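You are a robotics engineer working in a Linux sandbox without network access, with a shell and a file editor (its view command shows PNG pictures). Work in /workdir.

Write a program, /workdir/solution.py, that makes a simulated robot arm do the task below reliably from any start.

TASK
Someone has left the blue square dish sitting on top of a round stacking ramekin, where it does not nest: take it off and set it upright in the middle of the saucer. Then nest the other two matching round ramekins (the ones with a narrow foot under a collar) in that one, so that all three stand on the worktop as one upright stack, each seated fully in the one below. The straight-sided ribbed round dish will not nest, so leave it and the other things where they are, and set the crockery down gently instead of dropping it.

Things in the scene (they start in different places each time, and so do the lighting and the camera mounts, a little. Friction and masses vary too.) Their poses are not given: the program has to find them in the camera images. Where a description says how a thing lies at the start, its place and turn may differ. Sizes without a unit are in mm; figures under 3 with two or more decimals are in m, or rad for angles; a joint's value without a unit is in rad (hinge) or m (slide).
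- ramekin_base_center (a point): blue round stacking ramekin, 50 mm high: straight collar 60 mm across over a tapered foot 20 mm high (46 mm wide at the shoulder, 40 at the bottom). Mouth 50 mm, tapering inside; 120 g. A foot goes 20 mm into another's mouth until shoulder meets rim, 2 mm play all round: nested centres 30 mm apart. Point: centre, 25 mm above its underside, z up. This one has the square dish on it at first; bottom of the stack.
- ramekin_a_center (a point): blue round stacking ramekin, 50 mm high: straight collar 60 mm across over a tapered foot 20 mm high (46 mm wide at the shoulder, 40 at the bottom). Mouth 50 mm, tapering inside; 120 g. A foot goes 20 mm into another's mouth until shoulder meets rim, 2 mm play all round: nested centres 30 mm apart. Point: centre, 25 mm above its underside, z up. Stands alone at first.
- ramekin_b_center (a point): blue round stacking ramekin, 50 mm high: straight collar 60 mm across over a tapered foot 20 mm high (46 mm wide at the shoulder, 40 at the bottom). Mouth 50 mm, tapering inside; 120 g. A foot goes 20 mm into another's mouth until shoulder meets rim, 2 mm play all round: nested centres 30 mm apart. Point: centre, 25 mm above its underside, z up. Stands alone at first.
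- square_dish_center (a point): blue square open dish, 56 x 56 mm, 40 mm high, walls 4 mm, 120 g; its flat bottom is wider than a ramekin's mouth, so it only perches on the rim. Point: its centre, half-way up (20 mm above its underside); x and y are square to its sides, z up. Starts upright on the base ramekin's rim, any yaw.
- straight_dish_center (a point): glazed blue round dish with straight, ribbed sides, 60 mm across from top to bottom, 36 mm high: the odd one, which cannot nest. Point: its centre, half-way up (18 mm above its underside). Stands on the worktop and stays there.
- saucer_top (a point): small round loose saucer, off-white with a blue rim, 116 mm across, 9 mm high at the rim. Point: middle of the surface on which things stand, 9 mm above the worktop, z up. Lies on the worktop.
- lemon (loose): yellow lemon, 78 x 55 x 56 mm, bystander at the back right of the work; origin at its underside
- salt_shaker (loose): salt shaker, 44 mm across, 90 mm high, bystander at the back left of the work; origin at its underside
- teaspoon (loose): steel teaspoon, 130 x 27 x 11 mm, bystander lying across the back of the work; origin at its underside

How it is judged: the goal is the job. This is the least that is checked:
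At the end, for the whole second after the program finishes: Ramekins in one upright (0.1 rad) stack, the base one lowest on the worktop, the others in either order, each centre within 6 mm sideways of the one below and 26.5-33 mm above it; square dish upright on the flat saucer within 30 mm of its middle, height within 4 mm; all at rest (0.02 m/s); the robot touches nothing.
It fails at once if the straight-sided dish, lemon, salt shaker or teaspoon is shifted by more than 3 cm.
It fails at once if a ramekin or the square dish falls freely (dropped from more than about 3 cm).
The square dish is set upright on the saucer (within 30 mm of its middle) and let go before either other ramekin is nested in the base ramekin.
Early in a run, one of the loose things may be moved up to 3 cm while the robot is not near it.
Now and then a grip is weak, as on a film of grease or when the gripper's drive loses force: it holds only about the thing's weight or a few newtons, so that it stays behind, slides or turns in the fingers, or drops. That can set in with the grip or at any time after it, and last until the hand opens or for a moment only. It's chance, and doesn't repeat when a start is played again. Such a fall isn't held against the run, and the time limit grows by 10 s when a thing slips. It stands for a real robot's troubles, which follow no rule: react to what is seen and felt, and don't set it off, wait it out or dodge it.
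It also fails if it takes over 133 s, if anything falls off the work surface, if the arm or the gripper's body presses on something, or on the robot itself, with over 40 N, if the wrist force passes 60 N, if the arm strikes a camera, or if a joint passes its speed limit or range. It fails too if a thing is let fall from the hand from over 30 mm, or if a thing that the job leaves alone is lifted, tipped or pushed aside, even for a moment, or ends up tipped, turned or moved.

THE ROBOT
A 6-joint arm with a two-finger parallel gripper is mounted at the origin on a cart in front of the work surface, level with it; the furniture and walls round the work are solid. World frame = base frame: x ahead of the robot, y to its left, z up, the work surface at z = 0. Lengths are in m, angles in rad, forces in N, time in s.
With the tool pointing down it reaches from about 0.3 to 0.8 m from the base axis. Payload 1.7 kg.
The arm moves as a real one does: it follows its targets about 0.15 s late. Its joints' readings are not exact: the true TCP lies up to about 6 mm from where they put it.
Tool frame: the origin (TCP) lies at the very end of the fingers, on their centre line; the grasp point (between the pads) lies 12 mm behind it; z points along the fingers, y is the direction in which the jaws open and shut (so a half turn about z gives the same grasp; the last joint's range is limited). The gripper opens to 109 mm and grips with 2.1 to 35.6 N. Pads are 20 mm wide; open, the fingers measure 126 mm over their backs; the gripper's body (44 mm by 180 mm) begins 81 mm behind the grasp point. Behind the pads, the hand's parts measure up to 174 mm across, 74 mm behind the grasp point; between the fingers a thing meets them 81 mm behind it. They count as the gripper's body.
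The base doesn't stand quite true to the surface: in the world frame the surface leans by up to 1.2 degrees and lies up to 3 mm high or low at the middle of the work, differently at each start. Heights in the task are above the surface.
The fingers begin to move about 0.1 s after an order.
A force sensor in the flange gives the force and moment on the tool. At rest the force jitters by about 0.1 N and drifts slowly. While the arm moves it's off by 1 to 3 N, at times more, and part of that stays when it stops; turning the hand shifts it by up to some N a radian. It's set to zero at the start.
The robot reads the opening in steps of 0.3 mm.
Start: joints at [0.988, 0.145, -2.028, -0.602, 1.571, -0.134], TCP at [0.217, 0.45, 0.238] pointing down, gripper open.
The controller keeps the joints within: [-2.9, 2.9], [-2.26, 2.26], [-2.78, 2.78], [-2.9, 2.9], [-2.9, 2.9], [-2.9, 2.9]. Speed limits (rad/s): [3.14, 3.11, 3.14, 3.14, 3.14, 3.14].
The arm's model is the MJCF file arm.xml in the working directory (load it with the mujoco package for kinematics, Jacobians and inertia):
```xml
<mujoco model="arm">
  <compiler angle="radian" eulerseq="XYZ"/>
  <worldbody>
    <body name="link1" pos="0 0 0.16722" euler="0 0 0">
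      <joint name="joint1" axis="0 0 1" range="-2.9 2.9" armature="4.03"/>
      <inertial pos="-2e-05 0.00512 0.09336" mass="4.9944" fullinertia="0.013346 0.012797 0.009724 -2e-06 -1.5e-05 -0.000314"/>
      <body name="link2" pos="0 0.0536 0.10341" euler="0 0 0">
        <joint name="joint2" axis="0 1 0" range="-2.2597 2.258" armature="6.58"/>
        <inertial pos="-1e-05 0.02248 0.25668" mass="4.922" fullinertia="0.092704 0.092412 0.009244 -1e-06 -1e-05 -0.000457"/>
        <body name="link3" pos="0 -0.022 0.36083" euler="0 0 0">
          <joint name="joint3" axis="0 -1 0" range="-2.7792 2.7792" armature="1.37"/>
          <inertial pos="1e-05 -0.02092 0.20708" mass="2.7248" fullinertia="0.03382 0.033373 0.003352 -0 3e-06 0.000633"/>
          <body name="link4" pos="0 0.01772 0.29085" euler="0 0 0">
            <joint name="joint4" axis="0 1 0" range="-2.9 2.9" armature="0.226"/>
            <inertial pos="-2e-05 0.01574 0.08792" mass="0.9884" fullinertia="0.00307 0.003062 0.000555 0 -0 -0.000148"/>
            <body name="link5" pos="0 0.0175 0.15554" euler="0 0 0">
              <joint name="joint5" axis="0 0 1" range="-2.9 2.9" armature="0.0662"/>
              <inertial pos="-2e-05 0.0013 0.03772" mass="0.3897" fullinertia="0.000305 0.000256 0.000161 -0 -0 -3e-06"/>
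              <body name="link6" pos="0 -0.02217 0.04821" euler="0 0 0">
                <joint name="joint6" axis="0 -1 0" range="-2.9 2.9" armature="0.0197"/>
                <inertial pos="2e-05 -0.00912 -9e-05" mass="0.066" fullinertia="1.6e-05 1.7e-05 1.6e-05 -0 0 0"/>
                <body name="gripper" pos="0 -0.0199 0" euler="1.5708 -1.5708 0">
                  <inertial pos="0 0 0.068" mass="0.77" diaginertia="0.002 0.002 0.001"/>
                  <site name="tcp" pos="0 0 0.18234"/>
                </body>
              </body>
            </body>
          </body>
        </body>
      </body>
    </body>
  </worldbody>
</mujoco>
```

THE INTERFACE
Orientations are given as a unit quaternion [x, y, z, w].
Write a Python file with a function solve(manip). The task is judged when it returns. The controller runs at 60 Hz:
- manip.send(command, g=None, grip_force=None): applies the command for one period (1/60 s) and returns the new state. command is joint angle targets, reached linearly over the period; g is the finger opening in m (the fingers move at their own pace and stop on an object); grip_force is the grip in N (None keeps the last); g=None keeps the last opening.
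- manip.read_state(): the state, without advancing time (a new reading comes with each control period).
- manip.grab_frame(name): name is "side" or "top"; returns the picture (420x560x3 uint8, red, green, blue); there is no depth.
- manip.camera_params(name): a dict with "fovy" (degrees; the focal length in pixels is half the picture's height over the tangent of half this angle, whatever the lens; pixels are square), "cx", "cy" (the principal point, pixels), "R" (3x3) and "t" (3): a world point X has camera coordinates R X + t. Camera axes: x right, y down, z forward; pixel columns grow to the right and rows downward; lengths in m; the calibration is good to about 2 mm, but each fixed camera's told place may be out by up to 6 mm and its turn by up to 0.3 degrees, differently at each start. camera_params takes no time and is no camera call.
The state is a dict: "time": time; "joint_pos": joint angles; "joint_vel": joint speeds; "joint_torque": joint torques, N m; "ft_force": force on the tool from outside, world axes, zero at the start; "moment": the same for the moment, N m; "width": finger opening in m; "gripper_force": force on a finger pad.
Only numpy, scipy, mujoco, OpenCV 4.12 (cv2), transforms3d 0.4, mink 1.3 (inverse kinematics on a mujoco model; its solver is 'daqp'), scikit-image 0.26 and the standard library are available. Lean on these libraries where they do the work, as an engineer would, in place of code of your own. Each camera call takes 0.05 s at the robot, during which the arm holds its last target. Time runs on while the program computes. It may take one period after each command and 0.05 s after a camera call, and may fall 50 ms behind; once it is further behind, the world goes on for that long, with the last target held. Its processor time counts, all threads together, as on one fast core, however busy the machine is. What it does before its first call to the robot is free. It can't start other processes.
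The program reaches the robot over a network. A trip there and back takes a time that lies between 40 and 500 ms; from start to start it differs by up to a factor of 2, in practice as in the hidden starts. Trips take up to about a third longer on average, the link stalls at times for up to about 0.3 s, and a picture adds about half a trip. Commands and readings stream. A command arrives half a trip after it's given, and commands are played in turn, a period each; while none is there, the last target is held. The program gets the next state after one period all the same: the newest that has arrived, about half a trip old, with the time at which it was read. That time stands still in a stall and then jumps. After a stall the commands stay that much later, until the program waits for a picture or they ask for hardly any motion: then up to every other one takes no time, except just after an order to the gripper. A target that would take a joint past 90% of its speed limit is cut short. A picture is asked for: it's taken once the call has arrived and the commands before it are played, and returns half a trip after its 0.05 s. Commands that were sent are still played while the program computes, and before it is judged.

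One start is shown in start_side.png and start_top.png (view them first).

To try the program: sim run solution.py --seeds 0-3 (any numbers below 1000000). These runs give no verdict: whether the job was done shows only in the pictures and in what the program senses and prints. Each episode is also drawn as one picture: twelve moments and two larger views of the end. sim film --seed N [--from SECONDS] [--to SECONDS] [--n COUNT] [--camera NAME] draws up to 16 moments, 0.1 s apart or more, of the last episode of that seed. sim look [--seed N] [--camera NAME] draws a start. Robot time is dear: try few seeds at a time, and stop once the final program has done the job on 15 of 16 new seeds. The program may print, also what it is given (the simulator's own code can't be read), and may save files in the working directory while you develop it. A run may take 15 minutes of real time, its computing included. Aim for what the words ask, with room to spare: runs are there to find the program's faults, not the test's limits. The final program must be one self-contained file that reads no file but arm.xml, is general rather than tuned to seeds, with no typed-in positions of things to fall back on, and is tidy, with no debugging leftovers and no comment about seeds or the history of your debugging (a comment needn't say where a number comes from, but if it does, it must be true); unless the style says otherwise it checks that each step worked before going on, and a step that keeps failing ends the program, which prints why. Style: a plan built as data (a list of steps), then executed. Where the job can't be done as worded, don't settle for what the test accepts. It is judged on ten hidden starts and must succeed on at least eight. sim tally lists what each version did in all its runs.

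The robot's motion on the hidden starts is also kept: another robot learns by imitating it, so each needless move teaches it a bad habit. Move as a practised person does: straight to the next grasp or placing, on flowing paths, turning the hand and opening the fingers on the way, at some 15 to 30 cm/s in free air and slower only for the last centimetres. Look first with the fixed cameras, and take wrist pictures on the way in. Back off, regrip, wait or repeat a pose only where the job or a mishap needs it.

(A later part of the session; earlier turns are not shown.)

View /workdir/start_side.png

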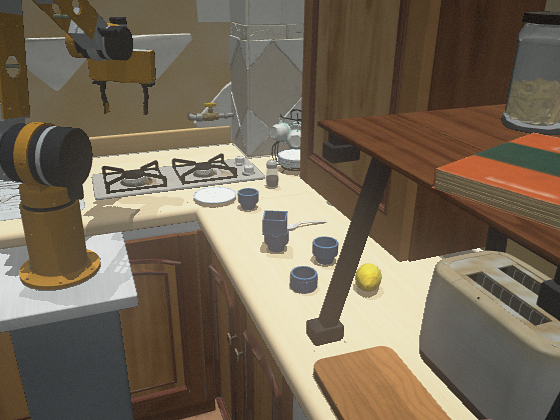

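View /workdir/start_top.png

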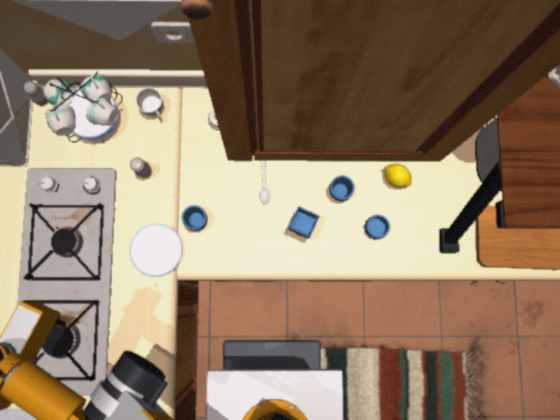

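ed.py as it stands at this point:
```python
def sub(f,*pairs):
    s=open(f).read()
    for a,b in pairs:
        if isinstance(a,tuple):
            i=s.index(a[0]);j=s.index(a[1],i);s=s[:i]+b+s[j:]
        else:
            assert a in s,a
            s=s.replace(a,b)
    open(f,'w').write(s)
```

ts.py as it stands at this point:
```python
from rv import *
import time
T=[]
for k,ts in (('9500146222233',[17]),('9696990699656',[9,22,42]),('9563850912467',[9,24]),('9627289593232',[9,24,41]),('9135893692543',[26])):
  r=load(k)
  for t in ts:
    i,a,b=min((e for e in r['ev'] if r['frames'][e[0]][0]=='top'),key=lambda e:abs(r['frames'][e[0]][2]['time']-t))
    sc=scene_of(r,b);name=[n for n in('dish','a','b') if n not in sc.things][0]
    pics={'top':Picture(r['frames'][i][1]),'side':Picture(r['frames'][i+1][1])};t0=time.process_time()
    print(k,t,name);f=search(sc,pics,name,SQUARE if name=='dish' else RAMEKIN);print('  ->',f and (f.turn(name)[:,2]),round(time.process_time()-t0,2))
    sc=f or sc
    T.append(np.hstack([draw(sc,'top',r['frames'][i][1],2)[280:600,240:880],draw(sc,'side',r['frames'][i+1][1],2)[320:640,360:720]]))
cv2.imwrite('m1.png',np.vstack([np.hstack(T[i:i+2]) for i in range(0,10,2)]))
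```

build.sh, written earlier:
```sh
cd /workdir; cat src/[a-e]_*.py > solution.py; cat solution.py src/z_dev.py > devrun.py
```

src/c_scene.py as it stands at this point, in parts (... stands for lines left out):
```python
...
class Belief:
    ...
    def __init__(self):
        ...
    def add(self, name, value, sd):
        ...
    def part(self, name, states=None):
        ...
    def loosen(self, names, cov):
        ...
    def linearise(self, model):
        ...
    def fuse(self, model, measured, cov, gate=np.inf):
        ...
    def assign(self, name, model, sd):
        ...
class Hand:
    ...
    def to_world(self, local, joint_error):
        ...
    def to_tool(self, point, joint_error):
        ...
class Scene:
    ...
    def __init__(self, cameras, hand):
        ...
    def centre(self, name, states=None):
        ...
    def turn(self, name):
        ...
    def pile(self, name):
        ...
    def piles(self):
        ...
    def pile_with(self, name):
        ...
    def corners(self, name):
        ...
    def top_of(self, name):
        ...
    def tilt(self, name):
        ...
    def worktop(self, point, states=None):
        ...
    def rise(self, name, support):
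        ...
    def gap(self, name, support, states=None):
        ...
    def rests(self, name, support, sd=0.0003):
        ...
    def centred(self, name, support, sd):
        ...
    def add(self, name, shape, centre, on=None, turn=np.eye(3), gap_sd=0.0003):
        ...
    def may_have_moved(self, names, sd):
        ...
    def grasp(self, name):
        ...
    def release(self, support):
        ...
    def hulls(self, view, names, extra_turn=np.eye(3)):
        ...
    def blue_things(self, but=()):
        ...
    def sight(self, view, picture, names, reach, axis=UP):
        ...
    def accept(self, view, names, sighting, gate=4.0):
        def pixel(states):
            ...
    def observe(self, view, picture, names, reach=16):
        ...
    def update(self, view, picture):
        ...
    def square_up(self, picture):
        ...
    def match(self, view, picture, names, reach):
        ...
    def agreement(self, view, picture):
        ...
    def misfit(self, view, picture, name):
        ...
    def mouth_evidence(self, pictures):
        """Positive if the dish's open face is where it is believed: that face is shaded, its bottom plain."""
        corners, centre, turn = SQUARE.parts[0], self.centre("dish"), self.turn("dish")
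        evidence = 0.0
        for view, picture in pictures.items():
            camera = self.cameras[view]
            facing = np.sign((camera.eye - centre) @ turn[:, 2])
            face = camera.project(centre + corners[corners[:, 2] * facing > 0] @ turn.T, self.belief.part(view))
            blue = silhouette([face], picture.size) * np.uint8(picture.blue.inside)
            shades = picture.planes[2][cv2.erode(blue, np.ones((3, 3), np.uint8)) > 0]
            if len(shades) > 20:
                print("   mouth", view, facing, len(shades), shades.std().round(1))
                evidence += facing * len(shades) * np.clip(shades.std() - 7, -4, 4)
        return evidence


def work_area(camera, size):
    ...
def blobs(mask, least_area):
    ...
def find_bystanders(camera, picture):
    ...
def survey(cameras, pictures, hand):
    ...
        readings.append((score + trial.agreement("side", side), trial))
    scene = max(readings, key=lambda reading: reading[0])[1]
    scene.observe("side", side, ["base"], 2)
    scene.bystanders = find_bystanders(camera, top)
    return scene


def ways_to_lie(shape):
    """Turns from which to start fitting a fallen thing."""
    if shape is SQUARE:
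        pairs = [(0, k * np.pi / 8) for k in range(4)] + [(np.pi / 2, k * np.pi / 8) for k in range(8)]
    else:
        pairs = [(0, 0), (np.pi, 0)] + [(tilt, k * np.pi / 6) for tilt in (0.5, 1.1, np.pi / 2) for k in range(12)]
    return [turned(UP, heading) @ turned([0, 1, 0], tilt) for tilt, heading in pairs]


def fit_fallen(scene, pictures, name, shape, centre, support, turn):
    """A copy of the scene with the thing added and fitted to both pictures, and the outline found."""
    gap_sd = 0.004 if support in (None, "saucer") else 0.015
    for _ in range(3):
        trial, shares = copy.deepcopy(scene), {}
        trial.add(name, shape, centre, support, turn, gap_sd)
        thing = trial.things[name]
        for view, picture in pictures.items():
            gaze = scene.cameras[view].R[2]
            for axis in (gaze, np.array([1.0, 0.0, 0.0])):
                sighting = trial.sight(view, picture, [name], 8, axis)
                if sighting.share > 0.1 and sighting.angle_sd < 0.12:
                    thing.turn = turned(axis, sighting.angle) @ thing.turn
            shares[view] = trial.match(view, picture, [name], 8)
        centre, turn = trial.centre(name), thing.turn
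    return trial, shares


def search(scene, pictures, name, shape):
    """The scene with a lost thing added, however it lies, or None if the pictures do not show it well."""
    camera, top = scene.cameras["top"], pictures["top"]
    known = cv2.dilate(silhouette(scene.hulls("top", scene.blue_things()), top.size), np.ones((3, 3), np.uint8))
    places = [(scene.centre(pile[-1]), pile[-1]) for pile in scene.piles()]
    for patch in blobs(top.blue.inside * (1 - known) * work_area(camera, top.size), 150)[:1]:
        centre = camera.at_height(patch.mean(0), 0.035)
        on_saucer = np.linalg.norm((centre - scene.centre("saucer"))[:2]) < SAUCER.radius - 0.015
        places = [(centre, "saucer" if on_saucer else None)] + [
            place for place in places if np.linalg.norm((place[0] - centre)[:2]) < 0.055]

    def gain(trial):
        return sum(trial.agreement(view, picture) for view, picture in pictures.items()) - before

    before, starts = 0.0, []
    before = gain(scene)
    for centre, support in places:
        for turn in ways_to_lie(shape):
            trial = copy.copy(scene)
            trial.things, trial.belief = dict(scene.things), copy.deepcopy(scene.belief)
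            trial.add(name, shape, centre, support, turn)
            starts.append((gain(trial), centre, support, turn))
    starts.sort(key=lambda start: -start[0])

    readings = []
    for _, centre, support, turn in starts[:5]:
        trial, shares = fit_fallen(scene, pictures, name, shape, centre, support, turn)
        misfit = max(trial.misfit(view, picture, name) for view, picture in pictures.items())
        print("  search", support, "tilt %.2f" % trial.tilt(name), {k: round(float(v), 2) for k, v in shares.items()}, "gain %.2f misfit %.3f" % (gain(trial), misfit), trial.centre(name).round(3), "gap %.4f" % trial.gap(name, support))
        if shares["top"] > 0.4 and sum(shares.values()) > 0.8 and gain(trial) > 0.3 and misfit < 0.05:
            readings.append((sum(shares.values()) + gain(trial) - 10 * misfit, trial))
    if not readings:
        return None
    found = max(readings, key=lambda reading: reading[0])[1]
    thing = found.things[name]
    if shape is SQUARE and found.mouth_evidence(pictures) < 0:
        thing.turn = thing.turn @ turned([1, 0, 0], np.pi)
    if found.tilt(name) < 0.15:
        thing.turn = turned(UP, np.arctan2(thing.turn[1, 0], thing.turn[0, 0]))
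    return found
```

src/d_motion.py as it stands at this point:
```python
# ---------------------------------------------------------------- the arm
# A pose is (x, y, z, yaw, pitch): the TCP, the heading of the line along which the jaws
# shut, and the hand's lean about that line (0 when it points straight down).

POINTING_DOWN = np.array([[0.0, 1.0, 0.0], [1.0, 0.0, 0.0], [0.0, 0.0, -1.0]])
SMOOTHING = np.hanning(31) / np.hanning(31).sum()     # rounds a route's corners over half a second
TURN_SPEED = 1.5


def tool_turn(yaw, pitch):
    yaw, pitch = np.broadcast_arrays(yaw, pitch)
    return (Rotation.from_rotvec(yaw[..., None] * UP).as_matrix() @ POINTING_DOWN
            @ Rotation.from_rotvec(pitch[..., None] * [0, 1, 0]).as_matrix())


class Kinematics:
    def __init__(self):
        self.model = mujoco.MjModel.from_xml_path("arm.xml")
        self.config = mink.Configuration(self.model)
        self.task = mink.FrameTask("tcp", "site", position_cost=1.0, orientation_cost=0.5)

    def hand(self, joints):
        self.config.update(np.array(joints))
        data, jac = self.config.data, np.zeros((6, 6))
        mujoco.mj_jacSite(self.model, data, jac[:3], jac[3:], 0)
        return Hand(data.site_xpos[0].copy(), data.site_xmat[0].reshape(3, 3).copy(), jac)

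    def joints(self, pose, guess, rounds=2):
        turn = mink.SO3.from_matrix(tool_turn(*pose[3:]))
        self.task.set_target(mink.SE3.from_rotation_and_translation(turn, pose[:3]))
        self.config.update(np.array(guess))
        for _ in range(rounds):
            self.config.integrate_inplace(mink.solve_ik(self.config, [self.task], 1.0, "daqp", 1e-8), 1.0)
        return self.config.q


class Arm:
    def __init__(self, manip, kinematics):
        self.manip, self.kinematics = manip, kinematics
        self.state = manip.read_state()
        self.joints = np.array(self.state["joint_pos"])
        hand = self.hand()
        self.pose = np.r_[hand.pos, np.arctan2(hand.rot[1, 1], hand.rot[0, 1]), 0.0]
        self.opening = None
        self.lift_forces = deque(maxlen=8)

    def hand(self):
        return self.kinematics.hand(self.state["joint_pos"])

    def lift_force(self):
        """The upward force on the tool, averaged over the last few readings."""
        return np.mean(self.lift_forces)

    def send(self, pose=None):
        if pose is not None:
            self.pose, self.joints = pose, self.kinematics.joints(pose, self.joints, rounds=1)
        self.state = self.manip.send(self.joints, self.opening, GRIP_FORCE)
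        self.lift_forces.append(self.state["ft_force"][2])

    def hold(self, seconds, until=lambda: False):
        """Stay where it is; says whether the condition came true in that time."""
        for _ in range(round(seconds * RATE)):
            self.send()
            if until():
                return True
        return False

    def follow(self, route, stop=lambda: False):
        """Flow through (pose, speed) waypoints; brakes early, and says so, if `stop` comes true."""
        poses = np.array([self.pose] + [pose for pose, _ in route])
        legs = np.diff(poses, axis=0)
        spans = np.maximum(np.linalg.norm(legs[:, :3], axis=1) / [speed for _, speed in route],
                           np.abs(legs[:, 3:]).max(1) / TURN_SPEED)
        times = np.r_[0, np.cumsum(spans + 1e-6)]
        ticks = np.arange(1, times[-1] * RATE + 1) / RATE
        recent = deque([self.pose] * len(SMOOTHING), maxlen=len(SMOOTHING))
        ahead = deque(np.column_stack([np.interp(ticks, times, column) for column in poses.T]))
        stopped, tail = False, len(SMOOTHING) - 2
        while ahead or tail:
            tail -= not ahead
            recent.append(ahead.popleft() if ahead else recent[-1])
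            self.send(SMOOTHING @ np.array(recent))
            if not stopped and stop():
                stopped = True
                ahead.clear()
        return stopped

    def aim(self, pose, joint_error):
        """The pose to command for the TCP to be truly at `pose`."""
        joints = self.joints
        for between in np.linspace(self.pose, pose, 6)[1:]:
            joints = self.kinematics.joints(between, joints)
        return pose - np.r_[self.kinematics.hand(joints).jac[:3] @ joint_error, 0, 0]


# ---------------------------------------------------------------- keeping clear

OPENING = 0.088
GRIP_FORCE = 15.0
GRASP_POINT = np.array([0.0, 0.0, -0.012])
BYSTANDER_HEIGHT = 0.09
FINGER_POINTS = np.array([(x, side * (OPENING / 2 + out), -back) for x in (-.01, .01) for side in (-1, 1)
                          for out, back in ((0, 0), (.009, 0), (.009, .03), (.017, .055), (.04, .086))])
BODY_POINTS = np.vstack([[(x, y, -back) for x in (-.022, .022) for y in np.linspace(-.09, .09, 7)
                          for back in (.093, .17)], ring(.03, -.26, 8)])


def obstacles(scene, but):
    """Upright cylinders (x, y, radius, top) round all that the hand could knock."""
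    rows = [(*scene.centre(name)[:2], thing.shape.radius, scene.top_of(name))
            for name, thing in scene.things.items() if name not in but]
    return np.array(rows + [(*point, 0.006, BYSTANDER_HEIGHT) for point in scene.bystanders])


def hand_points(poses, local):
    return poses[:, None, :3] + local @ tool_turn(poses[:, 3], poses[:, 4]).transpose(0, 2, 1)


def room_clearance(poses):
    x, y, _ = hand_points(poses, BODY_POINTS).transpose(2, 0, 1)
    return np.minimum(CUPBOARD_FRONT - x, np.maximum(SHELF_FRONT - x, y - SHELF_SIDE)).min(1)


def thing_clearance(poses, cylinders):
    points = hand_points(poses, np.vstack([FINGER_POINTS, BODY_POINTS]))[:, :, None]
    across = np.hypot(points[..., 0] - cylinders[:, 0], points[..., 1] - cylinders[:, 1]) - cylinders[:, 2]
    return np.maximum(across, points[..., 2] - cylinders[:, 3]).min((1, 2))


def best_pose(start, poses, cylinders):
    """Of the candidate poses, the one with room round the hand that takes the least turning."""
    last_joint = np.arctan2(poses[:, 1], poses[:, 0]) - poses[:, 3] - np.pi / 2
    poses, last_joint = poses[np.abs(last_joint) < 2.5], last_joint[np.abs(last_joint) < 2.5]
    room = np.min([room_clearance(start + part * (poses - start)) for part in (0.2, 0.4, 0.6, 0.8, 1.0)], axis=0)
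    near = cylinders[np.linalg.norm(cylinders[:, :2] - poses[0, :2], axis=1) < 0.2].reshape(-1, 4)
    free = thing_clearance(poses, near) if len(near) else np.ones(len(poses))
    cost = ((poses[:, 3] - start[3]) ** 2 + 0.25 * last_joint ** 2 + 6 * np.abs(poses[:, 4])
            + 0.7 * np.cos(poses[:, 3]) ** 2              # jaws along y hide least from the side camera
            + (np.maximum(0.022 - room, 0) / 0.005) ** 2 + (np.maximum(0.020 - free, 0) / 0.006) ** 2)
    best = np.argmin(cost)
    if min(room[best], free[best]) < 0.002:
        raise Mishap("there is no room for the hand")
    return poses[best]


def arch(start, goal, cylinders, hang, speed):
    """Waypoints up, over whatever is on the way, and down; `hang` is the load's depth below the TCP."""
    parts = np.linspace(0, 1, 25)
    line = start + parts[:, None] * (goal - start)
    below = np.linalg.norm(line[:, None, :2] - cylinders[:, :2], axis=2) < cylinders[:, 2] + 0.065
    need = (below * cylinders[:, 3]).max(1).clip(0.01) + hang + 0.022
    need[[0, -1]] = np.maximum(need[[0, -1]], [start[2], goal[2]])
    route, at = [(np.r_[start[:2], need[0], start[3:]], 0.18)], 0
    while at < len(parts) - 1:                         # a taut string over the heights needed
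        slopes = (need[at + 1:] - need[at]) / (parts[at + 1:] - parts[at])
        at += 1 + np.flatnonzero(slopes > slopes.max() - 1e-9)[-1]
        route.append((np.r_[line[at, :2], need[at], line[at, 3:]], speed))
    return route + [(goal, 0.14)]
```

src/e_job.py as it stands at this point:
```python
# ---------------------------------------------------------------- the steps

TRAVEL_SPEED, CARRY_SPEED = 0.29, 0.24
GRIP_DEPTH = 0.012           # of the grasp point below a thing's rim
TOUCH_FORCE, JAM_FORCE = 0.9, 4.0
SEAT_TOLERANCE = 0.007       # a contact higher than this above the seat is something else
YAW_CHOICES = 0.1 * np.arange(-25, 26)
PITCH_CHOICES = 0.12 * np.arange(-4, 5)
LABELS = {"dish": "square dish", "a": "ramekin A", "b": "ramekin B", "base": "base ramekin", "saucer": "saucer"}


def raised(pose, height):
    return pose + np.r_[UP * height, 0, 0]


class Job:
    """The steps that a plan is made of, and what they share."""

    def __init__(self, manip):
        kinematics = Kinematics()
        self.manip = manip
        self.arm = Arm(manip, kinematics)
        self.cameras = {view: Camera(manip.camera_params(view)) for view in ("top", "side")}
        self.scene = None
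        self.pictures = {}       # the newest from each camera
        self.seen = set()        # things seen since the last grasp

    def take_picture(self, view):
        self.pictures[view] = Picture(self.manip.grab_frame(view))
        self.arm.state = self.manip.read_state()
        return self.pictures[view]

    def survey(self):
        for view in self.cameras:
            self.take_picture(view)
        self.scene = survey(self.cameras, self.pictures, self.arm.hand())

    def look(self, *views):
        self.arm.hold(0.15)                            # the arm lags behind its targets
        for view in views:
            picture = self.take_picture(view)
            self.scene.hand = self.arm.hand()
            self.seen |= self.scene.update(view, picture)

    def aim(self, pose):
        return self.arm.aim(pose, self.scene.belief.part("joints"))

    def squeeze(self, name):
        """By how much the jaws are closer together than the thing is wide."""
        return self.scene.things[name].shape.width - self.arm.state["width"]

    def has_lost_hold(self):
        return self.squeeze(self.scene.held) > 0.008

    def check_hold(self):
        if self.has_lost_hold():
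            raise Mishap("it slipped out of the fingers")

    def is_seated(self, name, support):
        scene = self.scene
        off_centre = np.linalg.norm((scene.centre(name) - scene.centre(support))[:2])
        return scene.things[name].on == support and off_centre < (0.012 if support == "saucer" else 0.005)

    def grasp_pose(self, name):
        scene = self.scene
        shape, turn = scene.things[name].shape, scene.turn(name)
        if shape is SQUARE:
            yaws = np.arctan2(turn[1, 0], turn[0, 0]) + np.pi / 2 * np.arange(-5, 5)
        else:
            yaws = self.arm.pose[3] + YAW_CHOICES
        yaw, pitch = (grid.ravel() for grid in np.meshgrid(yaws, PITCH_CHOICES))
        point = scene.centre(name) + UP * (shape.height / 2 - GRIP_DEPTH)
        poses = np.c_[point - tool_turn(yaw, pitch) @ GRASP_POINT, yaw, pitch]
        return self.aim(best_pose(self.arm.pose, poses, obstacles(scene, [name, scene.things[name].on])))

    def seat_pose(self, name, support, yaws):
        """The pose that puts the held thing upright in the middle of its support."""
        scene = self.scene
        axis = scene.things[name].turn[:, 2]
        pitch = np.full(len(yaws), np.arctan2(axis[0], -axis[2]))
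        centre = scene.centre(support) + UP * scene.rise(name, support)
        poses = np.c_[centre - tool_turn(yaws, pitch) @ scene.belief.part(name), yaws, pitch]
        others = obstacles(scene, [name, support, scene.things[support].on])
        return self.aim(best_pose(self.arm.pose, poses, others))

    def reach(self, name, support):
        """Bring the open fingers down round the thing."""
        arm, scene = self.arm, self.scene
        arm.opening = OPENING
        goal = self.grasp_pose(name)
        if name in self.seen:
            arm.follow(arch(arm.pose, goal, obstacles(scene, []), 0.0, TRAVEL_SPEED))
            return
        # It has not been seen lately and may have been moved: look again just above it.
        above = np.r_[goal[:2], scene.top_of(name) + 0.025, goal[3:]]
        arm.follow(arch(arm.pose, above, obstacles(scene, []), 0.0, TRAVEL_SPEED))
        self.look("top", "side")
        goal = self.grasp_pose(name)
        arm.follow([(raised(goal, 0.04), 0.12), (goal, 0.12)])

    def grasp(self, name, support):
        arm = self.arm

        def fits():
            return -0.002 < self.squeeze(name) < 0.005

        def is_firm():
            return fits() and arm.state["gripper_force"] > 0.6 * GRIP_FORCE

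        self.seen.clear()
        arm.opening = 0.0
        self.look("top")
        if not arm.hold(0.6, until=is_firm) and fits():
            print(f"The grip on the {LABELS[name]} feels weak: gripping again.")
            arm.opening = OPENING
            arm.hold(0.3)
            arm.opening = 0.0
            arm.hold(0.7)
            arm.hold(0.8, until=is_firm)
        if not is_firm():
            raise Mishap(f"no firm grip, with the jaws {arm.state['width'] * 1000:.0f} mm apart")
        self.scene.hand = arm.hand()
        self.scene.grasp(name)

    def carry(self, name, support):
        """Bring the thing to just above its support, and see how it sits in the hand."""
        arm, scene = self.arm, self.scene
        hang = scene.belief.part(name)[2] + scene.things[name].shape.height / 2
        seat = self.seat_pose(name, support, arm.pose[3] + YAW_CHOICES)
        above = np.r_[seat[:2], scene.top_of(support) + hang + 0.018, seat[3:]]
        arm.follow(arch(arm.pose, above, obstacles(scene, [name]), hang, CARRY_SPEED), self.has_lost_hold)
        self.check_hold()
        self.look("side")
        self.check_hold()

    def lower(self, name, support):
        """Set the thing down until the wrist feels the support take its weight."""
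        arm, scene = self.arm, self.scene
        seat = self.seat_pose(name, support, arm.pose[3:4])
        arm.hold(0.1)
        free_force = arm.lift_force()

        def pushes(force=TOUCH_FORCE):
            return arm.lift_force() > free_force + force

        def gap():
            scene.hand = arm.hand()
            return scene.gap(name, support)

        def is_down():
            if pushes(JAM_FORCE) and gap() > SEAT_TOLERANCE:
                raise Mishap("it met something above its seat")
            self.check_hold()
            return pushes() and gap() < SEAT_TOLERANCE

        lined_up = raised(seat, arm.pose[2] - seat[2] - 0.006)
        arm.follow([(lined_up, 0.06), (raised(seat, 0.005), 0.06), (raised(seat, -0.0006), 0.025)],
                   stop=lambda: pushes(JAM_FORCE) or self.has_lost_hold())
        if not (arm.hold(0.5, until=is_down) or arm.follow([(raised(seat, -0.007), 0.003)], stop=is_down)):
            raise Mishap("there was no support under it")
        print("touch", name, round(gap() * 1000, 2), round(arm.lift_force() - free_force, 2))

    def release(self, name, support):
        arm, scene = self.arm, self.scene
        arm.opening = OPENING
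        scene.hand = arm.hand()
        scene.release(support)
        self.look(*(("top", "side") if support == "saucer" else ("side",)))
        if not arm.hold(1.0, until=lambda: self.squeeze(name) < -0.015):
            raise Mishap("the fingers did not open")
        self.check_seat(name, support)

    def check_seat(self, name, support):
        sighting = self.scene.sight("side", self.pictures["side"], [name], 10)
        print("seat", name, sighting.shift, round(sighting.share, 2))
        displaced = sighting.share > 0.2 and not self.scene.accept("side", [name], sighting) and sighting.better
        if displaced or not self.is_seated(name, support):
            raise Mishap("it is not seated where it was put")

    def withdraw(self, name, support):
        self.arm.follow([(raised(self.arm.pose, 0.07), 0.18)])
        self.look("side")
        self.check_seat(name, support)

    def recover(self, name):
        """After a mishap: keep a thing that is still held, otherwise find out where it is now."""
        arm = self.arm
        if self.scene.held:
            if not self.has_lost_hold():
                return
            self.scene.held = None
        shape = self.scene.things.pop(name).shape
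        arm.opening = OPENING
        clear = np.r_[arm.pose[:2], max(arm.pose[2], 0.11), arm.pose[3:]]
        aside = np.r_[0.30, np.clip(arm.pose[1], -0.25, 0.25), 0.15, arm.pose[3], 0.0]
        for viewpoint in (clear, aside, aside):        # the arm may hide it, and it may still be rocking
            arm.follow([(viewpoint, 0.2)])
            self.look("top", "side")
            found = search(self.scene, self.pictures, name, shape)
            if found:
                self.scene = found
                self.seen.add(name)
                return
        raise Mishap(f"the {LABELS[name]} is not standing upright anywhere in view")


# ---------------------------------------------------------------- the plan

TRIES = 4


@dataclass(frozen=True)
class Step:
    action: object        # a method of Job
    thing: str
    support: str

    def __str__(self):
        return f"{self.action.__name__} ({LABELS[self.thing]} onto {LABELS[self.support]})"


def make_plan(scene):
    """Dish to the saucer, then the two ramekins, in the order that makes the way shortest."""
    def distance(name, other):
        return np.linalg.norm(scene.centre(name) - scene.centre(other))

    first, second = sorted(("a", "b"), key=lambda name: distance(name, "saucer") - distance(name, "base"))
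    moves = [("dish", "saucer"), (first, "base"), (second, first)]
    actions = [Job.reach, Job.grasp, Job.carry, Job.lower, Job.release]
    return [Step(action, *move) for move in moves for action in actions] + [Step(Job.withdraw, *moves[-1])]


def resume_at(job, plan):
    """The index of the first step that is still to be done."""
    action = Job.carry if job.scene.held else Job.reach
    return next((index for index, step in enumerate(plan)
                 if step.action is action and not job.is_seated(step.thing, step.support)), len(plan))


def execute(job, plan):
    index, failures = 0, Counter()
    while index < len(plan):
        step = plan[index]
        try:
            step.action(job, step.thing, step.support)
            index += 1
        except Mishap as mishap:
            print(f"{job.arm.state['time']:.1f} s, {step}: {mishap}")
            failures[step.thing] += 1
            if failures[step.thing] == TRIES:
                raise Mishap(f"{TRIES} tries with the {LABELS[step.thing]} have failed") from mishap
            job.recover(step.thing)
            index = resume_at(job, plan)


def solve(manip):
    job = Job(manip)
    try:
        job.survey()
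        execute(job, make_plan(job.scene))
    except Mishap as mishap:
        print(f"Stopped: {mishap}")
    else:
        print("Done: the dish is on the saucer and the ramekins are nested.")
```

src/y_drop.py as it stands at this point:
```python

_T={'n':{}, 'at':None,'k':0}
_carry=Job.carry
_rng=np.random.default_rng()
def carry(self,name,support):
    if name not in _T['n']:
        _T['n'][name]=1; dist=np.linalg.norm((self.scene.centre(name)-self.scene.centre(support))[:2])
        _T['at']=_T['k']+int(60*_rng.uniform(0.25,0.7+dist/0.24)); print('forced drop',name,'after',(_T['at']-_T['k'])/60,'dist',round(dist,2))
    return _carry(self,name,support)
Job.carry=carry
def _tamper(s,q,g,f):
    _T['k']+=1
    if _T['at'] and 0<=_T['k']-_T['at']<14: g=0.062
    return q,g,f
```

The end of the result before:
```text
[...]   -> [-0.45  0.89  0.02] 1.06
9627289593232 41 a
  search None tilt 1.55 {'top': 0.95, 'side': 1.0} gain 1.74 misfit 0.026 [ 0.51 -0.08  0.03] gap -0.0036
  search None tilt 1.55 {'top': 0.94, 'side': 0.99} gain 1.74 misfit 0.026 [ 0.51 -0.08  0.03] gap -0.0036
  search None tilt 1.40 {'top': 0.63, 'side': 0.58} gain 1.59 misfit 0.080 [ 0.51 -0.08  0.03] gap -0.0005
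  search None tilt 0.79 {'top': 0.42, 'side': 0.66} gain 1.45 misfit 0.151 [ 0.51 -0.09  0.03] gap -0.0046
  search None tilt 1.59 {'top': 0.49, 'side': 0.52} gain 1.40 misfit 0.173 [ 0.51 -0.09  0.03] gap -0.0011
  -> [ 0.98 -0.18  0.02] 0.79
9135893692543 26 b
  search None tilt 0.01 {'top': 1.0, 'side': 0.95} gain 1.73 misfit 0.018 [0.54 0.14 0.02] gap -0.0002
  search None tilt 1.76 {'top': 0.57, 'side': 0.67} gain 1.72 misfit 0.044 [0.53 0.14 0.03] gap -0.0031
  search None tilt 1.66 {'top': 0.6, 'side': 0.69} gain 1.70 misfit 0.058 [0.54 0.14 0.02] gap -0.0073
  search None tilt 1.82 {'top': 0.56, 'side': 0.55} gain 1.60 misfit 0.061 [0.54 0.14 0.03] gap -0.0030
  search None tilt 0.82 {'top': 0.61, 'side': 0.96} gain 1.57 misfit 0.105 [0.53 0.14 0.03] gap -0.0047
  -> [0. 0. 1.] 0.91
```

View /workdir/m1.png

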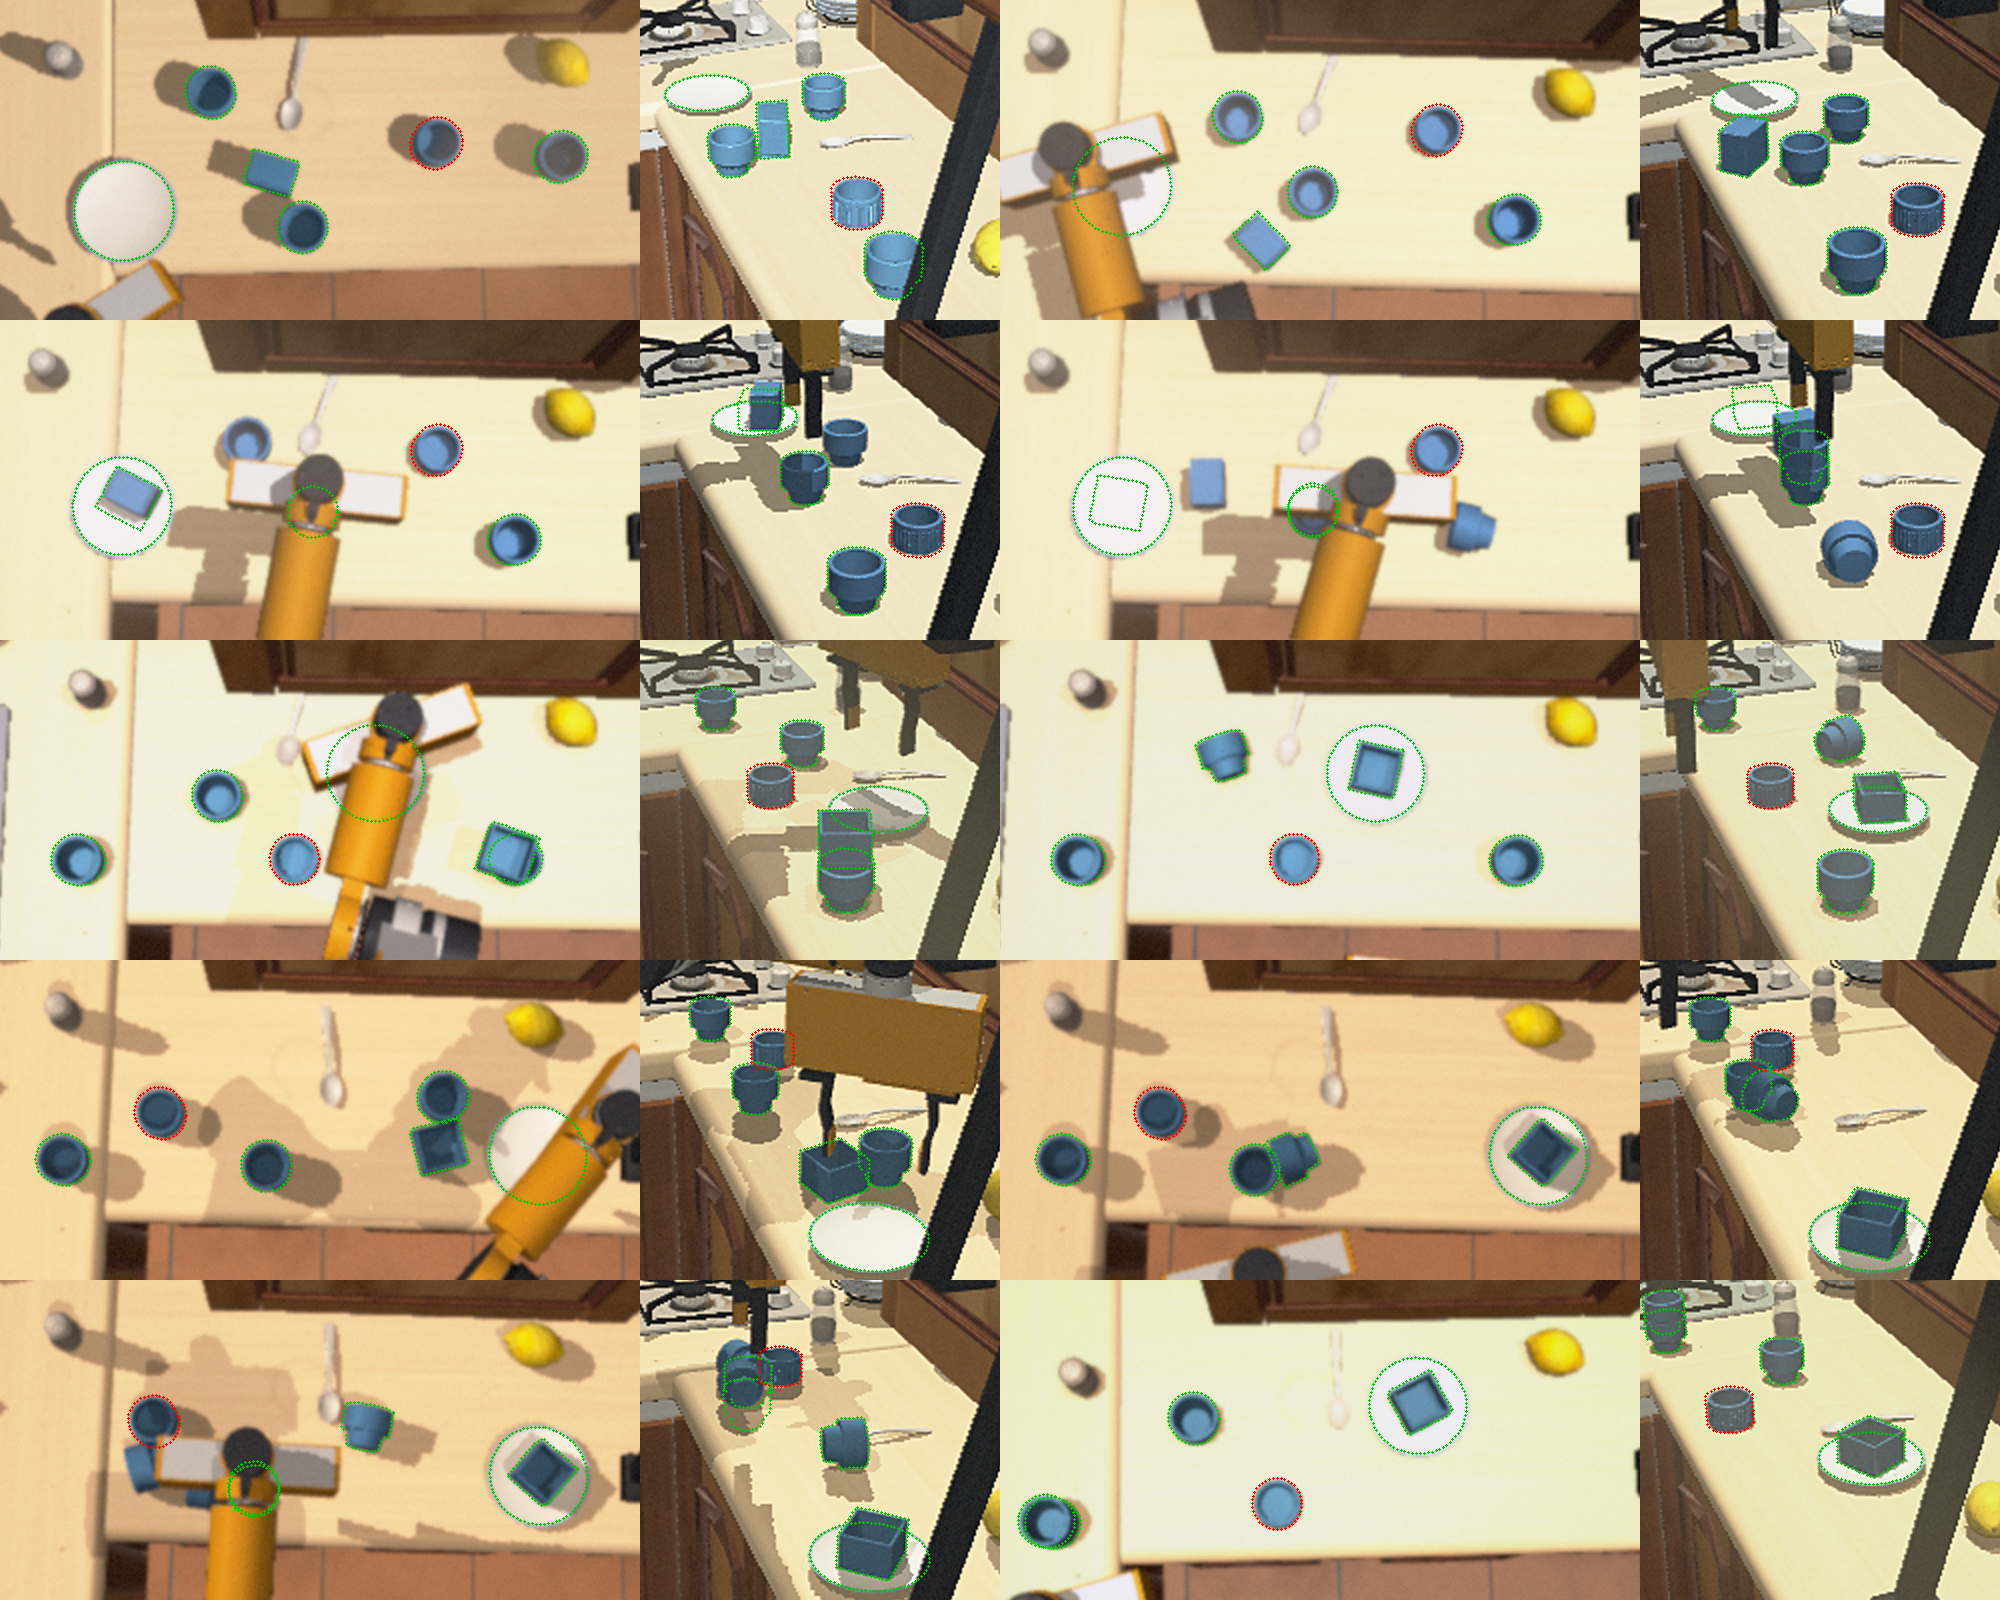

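```bash
cd /workdir; python - <<'E'
from ed import sub
sub('src/c_scene.py',
("np.clip(shades.std() - 7, -4, 4)","np.clip(shades.std() - 5, -3, 3)"),
(("    def gain(trial):","    if not readings:"),'''    def gain(trial):
        return sum(trial.agreement(view, picture) - scene.agreement(view, picture) for view, picture in pictures.items())

    def promise(start):
        trial = copy.deepcopy(scene)
        trial.add(name, shape, *start)
        return trial.match("top", top, [name], 6) + gain(trial)

    def fitted(starts, count):
        """Scored scenes from the most promising starts, as far as they explain the pictures."""
        readings = []
        for start in sorted(starts, key=promise, reverse=True)[:count]:
            trial, shares = fit_fallen(scene, pictures, name, shape, *start)
            misfit = max(trial.misfit(view, picture, name) for view, picture in pictures.items())
            print("  search", start[1], "tilt %.2f" % trial.tilt(name), {k: round(float(v), 2) for k, v in shares.items()}, "gain %.2f misfit %.3f" % (gain(trial), misfit), trial.centre(name).round(3))
            if shares["top"] > 0.4 and sum(shares.values()) > 0.8 and gain(trial) > 0.3 and misfit < 0.045:
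                readings.append((sum(shares.values()) - 10 * misfit, trial))
        return readings

    upright, fallen = ([(*place, turn) for place in places for turn in turns] for turns in ways_to_lie(shape))
    readings = fitted(upright, 2)
    if not any(score > 1.5 for score, _ in readings):
        readings += fitted(fallen, 5)
'''),
(("def ways_to_lie","def fit_fallen"),'''def ways_to_lie(shape):
    """Upright and fallen turns from which to start fitting a lost thing."""
    def turns(tilts, step, count):
        return [turned(UP, k * step) @ turned([0, 1, 0], tilt) for tilt in tilts for k in range(count)]

    if shape is SQUARE:
        return turns([0], np.pi / 8, 4), turns([np.pi / 2], np.pi / 8, 8)
    return turns([0], 0, 1), turns([0.6, np.pi / 2], np.pi / 6, 12) + turns([np.pi], 0, 1)


'''))
sub('src/d_motion.py',
(("def room_clearance","def thing_clearance"),'''def room_clearance(poses):
    """Distance of the hand from the furniture, or of the fourth joint from its lowest safe height."""
    x, y, _ = hand_points(poses, BODY_POINTS).transpose(2, 0, 1)
    furniture = np.minimum(CUPBOARD_FRONT - x, np.maximum(SHELF_FRONT - x, y - SHELF_SIDE)).min(1)
    wrist = hand_points(poses, np.array([[0, 0, -WRIST_BACK]]))[:, 0]
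    back = wrist - poses[:, :3]
    outward = (back * wrist)[:, :2].sum(1) / np.linalg.norm(wrist[:, :2], axis=1)
    fourth_joint = wrist[:, 2] + WRIST_LINK * outward / np.hypot(outward, back[:, 2])
    return np.minimum(furniture, fourth_joint - FOURTH_JOINT_FLOOR)


'''),
("BYSTANDER_HEIGHT = 0.09\n","BYSTANDER_HEIGHT = 0.09\nWRIST_BACK, WRIST_LINK = 0.202, 0.204      # from the TCP to the wrist, and from there to the fourth joint\nFOURTH_JOINT_FLOOR = 0.10\n"),
(("def best_pose","def arch"),'''def best_pose(start, poses, cylinders, extra_cost=0.0):
    """Of the candidate poses, the one with room round the hand that takes the least turning."""
    last_joint = np.arctan2(poses[:, 1], poses[:, 0]) - poses[:, 3] - np.pi / 2
    room = np.min([room_clearance(poses)] + [room_clearance(raised(start + part * (poses - start), 0.05))
                                             for part in (0.2, 0.4, 0.6, 0.8)], axis=0)
    near = cylinders[np.linalg.norm(cylinders[:, :2] - poses[0, :2], axis=1) < 0.25]
    free = thing_clearance(poses, near) if len(near) else np.ones(len(poses))
    cost = ((poses[:, 3] - start[3]) ** 2 + 0.25 * last_joint ** 2 + extra_cost
            + 0.7 * np.cos(poses[:, 3]) ** 2              # jaws along y hide least from the side camera
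            + (np.maximum(0.022 - room, 0) / 0.005) ** 2 + (np.maximum(0.020 - free, 0) / 0.006) ** 2)
    cost[(np.abs(last_joint) > 2.5) | (room < 0.006) | (free < 0.002)] = np.inf
    if np.isinf(cost.min()):
        raise Mishap("there is no room for the hand")
    return poses[np.argmin(cost)]


'''),
("    need[[0, -1]] =","    need = need.clip(0.14 * max(abs(start[4]), abs(goal[4])), None) if need.size else need\n    need[[0, -1]] ="),
("def tool_turn","def raised(pose, height):\n    return pose + np.r_[UP * height, 0, 0]\n\n\ndef tool_turn"),
)
sub('src/d_motion.py',("    need = need.clip(0.14 * max(abs(start[4]), abs(goal[4])), None) if need.size else need\n","    need = np.maximum(need, min(0.14 * max(abs(start[4]), abs(goal[4])), 0.12))   # a leaning hand sweeps low\n"))
sub('src/e_job.py',
("def raised(pose, height):\n    return pose + np.r_[UP * height, 0, 0]\n\n\n",""),
("PITCH_CHOICES = 0.12 * np.arange(-4, 5)","PITCH_CHOICES = 0.12 * np.arange(-10, 11)\nMOST_LEAN = 1.25"),
(("    def is_seated","    def seat_pose"),'''    def is_seated(self, name, support):
        scene = self.scene
        off_centre = np.linalg.norm((scene.centre(name) - scene.centre(support))[:2])
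        return (scene.things[name].on == support and off_centre < (0.012 if support == "saucer" else 0.005)
                and scene.tilt(name) < 0.1 and abs(scene.gap(name, support)) < 0.004)

    def grasp_pose(self, name):
        """A grasp below the rim.  For a fallen thing the jaws shut along the line to right it about."""
        scene = self.scene
        shape, turn = scene.things[name].shape, scene.turn(name)
        axis = turn[:, 2]
        if shape is SQUARE:
            lines = [side for side in turn.T[:2] if abs(side[2]) < 0.35]
        else:
            lines = [np.cross(UP, axis)] if scene.tilt(name) > 0.25 else []
        yaws = [np.arctan2(line[1], line[0]) + k * np.pi for line in lines for k in range(-2, 3)]
        yaw, pitch = (grid.ravel() for grid in np.meshgrid(yaws or self.arm.pose[3] + YAW_CHOICES, PITCH_CHOICES))
        turns = tool_turn(yaw, pitch)
        later_pitch = np.arctan2(turns[:, :, 0] @ axis, -turns[:, :, 2] @ axis)      # when it is set down
        lean = np.maximum(np.abs(pitch), np.abs(later_pitch))
        usable = lean < min(MOST_LEAN, scene.tilt(name) / 2 + 0.55)
        if not usable.any():
            raise Mishap("it lies upside down")
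        point = scene.centre(name) + axis * (shape.height / 2 - GRIP_DEPTH)
        poses = np.c_[point - turns @ GRASP_POINT, yaw, pitch]
        others = obstacles(scene, [name, scene.things[name].on])
        return self.aim(best_pose(self.arm.pose, poses[usable], others, 6 * lean[usable]))

'''),
("        hang = scene.belief.part(name)[2] + scene.things[name].shape.height / 2\n        seat = self.seat_pose(name, support, arm.pose[3] + YAW_CHOICES)\n",
"""        seat = self.seat_pose(name, support, arm.pose[3] + YAW_CHOICES)
        hang = scene.things[name].shape.height / 2 - tool_turn(*seat[3:])[2] @ scene.belief.part(name)
"""),
("0.1 * np.arange(-25, 26)","0.1 * np.arange(-31, 32)"),
("""        if displaced or not self.is_seated(name, support):
            raise Mishap("it is not seated where it was put")
""","""        if displaced or not self.is_seated(name, support):
            raise Mishap("it is not seated where it was put")
        if name == "dish" and self.scene.mouth_evidence(self.pictures) < -200:
            raise Mishap("it is upside down")
"""),
(("        clear = np.r_[arm.pose[:2]","\n\n# ------"),'''        clear = np.r_[arm.pose[:2], max(arm.pose[2], 0.11), arm.pose[3:]]
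        y = np.clip(arm.pose[1], -0.25, 0.25)
        aside = [np.array([0.33, y - step * np.sign(y), 0.2, -np.pi / 2, 0.0]) for step in (0.0, 0.25)]
        for viewpoint in (clear, *aside):              # the arm may hide it, and it may still be rolling
            arm.follow([(viewpoint, 0.2)])
            self.look("top")                           # the side view could mistake it for something else
            self.take_picture("side")
            found = search(self.scene, self.pictures, name, shape)
            if found:
                self.scene = found
                self.seen = {name} if found.tilt(name) < 0.25 else set()
                return
        raise Mishap(f"the {LABELS[name]} cannot be found")
'''))
s=open('src/y_drop.py').read()
s=s.replace("if name not in _T['n']:","if name not in _T['n'] and _rng.random()<0.6:").replace("    return _carry","    _T['n'][name]=1\n    return _carry")
open('src/y_drop.py','w').write(s)
E
sh build.sh; python ts.py | grep -v mouth | cut -c1-120
```

```text
9500146222233 17 dish
  search None tilt 0.09 {'top': 0.6, 'side': 0.0} gain 0.90 misfit 0.319 [0.49 0.04 0.02]
  search None tilt 0.01 {'top': 0.6, 'side': 0.0} gain 0.87 misfit 0.346 [0.49 0.04 0.02]
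  search None tilt 1.61 {'top': 0.96, 'side': 0.77} gain 1.73 misfit 0.004 [0.48 0.04 0.03]
  search None tilt 1.54 {'top': 0.96, 'side': 0.77} gain 1.72 misfit 0.002 [0.48 0.04 0.03]
  search None tilt 1.61 {'top': 0.96, 'side': 0.77} gain 1.72 misfit 0.004 [0.48 0.04 0.03]
  search None tilt 1.29 {'top': 0.25, 'side': 0.0} gain 0.63 misfit 0.338 [0.48 0.04 0.04]
  search None tilt 1.76 {'top': 0.41, 'side': 0.42} gain 1.21 misfit 0.203 [0.47 0.04 0.03]
  -> [ 0.95 -0.31  0.04] 1.63
9696990699656 9 dish
  search None tilt 0.01 {'top': 0.59, 'side': 0.54} gain 1.37 misfit 0.222 [0.41 0.06 0.02]
  search None tilt 0.03 {'top': 0.59, 'side': 0.54} gain 1.33 misfit 0.225 [0.41 0.06 0.02]
  search None tilt 1.54 {'top': 0.96, 'side': 0.96} gain 2.03 misfit 0.023 [0.42 0.05 0.03]
  search None tilt 1.54 {'top': 0.95, 'side': 0.96} gain 2.04 misfit 0.023 [0.42 0.05 0.03]
  search None tilt 1.54 {'top': 0.95, 'side': 0.96} gain 2.06 misfit 0.022 [0.42 0.05 0.03]
  search None tilt 1.76 {'top': 0.29, 'side': 0.54} gain 1.68 misfit 0.181 [0.41 0.05 0.03]
  search None tilt 1.63 {'top': 0.22, 'side': 0.63} gain 1.68 misfit 0.260 [0.42 0.05 0.03]
  -> [-0.71  0.7   0.03] 1.11
9696990699656 22 b
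  search None tilt 0.02 {'top': 0.75, 'side': 0.79} gain 1.65 misfit 0.086 [0.56 0.07 0.02]
  search None tilt 3.10 {'top': 0.75, 'side': 0.57} gain 1.53 misfit 0.121 [0.56 0.07 0.03]
  search None tilt 1.78 {'top': 0.62, 'side': 0.55} gain 1.72 misfit 0.056 [0.57 0.07 0.03]
  search None tilt 1.55 {'top': 0.49, 'side': 0.49} gain 1.58 misfit 0.094 [0.56 0.07 0.03]
  search None tilt 1.73 {'top': 0.51, 'side': 0.57} gain 1.52 misfit 0.092 [0.56 0.07 0.03]
  search None tilt 1.82 {'top': 0.49, 'side': 0.53} gain 1.56 misfit 0.100 [0.56 0.07 0.03]
  -> None 1.11
9696990699656 42 a
  search None tilt 0.42 {'top': 0.53, 'side': 1.0} gain 2.10 misfit 0.117 [ 0.46 -0.2   0.02]
  search None tilt 1.55 {'top': 0.87, 'side': 1.0} gain 2.26 misfit 0.030 [ 0.46 -0.21  0.03]
  search None tilt 1.55 {'top': 0.88, 'side': 1.0} gain 2.26 misfit 0.028 [ 0.46 -0.21  0.03]
  search None tilt 1.59 {'top': 0.6, 'side': 0.42} gain 2.17 misfit 0.057 [ 0.46 -0.2   0.03]
  search None tilt 1.61 {'top': 0.42, 'side': 0.51} gain 2.01 misfit 0.111 [ 0.46 -0.21  0.03]
  search None tilt 1.32 {'top': 0.55, 'side': 0.46} gain 1.97 misfit 0.130 [ 0.46 -0.21  0.03]
  -> [0.24 0.97 0.02] 1.54
9563850912467 9 dish
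  search base tilt 0.05 {'top': 0.7, 'side': 0.71} gain 1.37 misfit 0.015 [ 0.45 -0.23  0.07]
  search base tilt 0.38 {'top': 0.71, 'side': 0.69} gain 1.44 misfit 0.028 [ 0.45 -0.23  0.07]
  search base tilt 1.60 {'top': 0.54, 'side': 0.48} gain 1.22 misfit 0.155 [ 0.46 -0.23  0.07]
  search base tilt 1.60 {'top': 0.51, 'side': 0.0} gain 0.91 misfit 0.234 [ 0.45 -0.23  0.08]
  search base tilt 1.71 {'top': 0.61, 'side': 0.74} gain 1.42 misfit 0.028 [ 0.45 -0.22  0.06]
  search base tilt 1.58 {'top': 0.4, 'side': 0.37} gain 1.04 misfit 0.114 [ 0.45 -0.23  0.07]
  search base tilt 1.65 {'top': 0.61, 'side': 0.74} gain 1.40 misfit 0.031 [ 0.45 -0.22  0.06]
  -> [0. 0. 1.] 1.96
9563850912467 24 b
  search None tilt 0.46 {'top': 0.58, 'side': 0.62} gain 1.57 misfit 0.094 [0.57 0.11 0.03]
  search None tilt 1.58 {'top': 1.0, 'side': 0.96} gain 1.67 misfit 0.011 [0.57 0.12 0.03]
  search None tilt 1.53 {'top': 0.99, 'side': 0.95} gain 1.70 misfit 0.008 [0.57 0.12 0.03]
  search None tilt 1.05 {'top': 0.61, 'side': 0.88} gain 1.56 misfit 0.120 [0.57 0.12 0.02]
  search None tilt 2.97 {'top': 0.62, 'side': 0.6} gain 1.63 misfit 0.062 [0.57 0.12 0.03]
  search None tilt 1.85 {'top': 0.68, 'side': 0.73} gain 1.60 misfit 0.042 [0.57 0.11 0.03]
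  -> [0.94 0.34 0.04] 1.76
9627289593232 9 dish
  search None tilt 0.03 {'top': 0.76, 'side': 0.67} gain 2.53 misfit 0.031 [ 0.46 -0.17  0.02]
  search None tilt 0.03 {'top': 0.76, 'side': 0.67} gain 2.55 misfit 0.028 [ 0.46 -0.17  0.02]
  search None tilt 1.49 {'top': 0.74, 'side': 0.0} gain 2.03 misfit 0.274 [ 0.46 -0.17  0.04]
  search None tilt 1.60 {'top': 0.71, 'side': 0.52} gain 2.11 misfit 0.122 [ 0.46 -0.17  0.03]
  search None tilt 1.23 {'top': 0.74, 'side': 0.0} gain 2.00 misfit 0.255 [ 0.46 -0.17  0.03]
  search None tilt 1.61 {'top': 0.72, 'side': 0.52} gain 2.16 misfit 0.118 [ 0.46 -0.17  0.03]
  search None tilt 1.85 {'top': 0.24, 'side': 0.0} gain 1.71 misfit 0.342 [ 0.46 -0.17  0.04]
  -> [0. 0. 1.] 1.27
9627289593232 24 b
  search None tilt 0.50 {'top': 0.61, 'side': 0.0} gain 1.10 misfit 0.127 [0.44 0.01 0.03]
  search base tilt 0.49 {'top': 0.44, 'side': 0.0} gain -0.40 misfit 0.509 [0.42 0.05 0.06]
  search None tilt 1.55 {'top': 0.62, 'side': 0.48} gain 1.34 misfit 0.027 [0.45 0.   0.03]
  search None tilt 1.55 {'top': 0.63, 'side': 0.48} gain 1.33 misfit 0.019 [0.45 0.   0.03]
  search None tilt 1.67 {'top': 0.38, 'side': 0.3} gain 1.22 misfit 0.088 [0.45 0.   0.03]
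  search None tilt 1.18 {'top': 0.38, 'side': 0.42} gain 1.14 misfit 0.122 [0.45 0.01 0.03]
  search None tilt 0.83 {'top': 0.39, 'side': 0.46} gain 1.15 misfit 0.119 [0.45 0.01 0.02]
  -> [-0.45  0.89  0.02] 2.38
9627289593232 41 a
  search None tilt 0.41 {'top': 0.51, 'side': 0.57} gain 1.56 misfit 0.125 [ 0.51 -0.09  0.03]
  search None tilt 1.55 {'top': 0.94, 'side': 0.99} gain 1.74 misfit 0.026 [ 0.51 -0.08  0.03]
  search None tilt 1.55 {'top': 0.95, 'side': 1.0} gain 1.74 misfit 0.026 [ 0.51 -0.08  0.03]
  search None tilt 0.79 {'top': 0.42, 'side': 0.66} gain 1.45 misfit 0.151 [ 0.51 -0.09  0.03]
  search None tilt 3.00 {'top': 0.6, 'side': 0.61} gain 1.50 misfit 0.103 [ 0.51 -0.08  0.03]
  search None tilt 1.30 {'top': 0.52, 'side': 0.55} gain 1.57 misfit 0.097 [ 0.51 -0.08  0.03]
  -> [ 0.98 -0.18  0.02] 1.05
9135893692543 26 b
  search None tilt 0.01 {'top': 1.0, 'side': 0.95} gain 1.72 misfit 0.018 [0.54 0.14 0.02]
  -> [0. 0. 1.] 0.13
```

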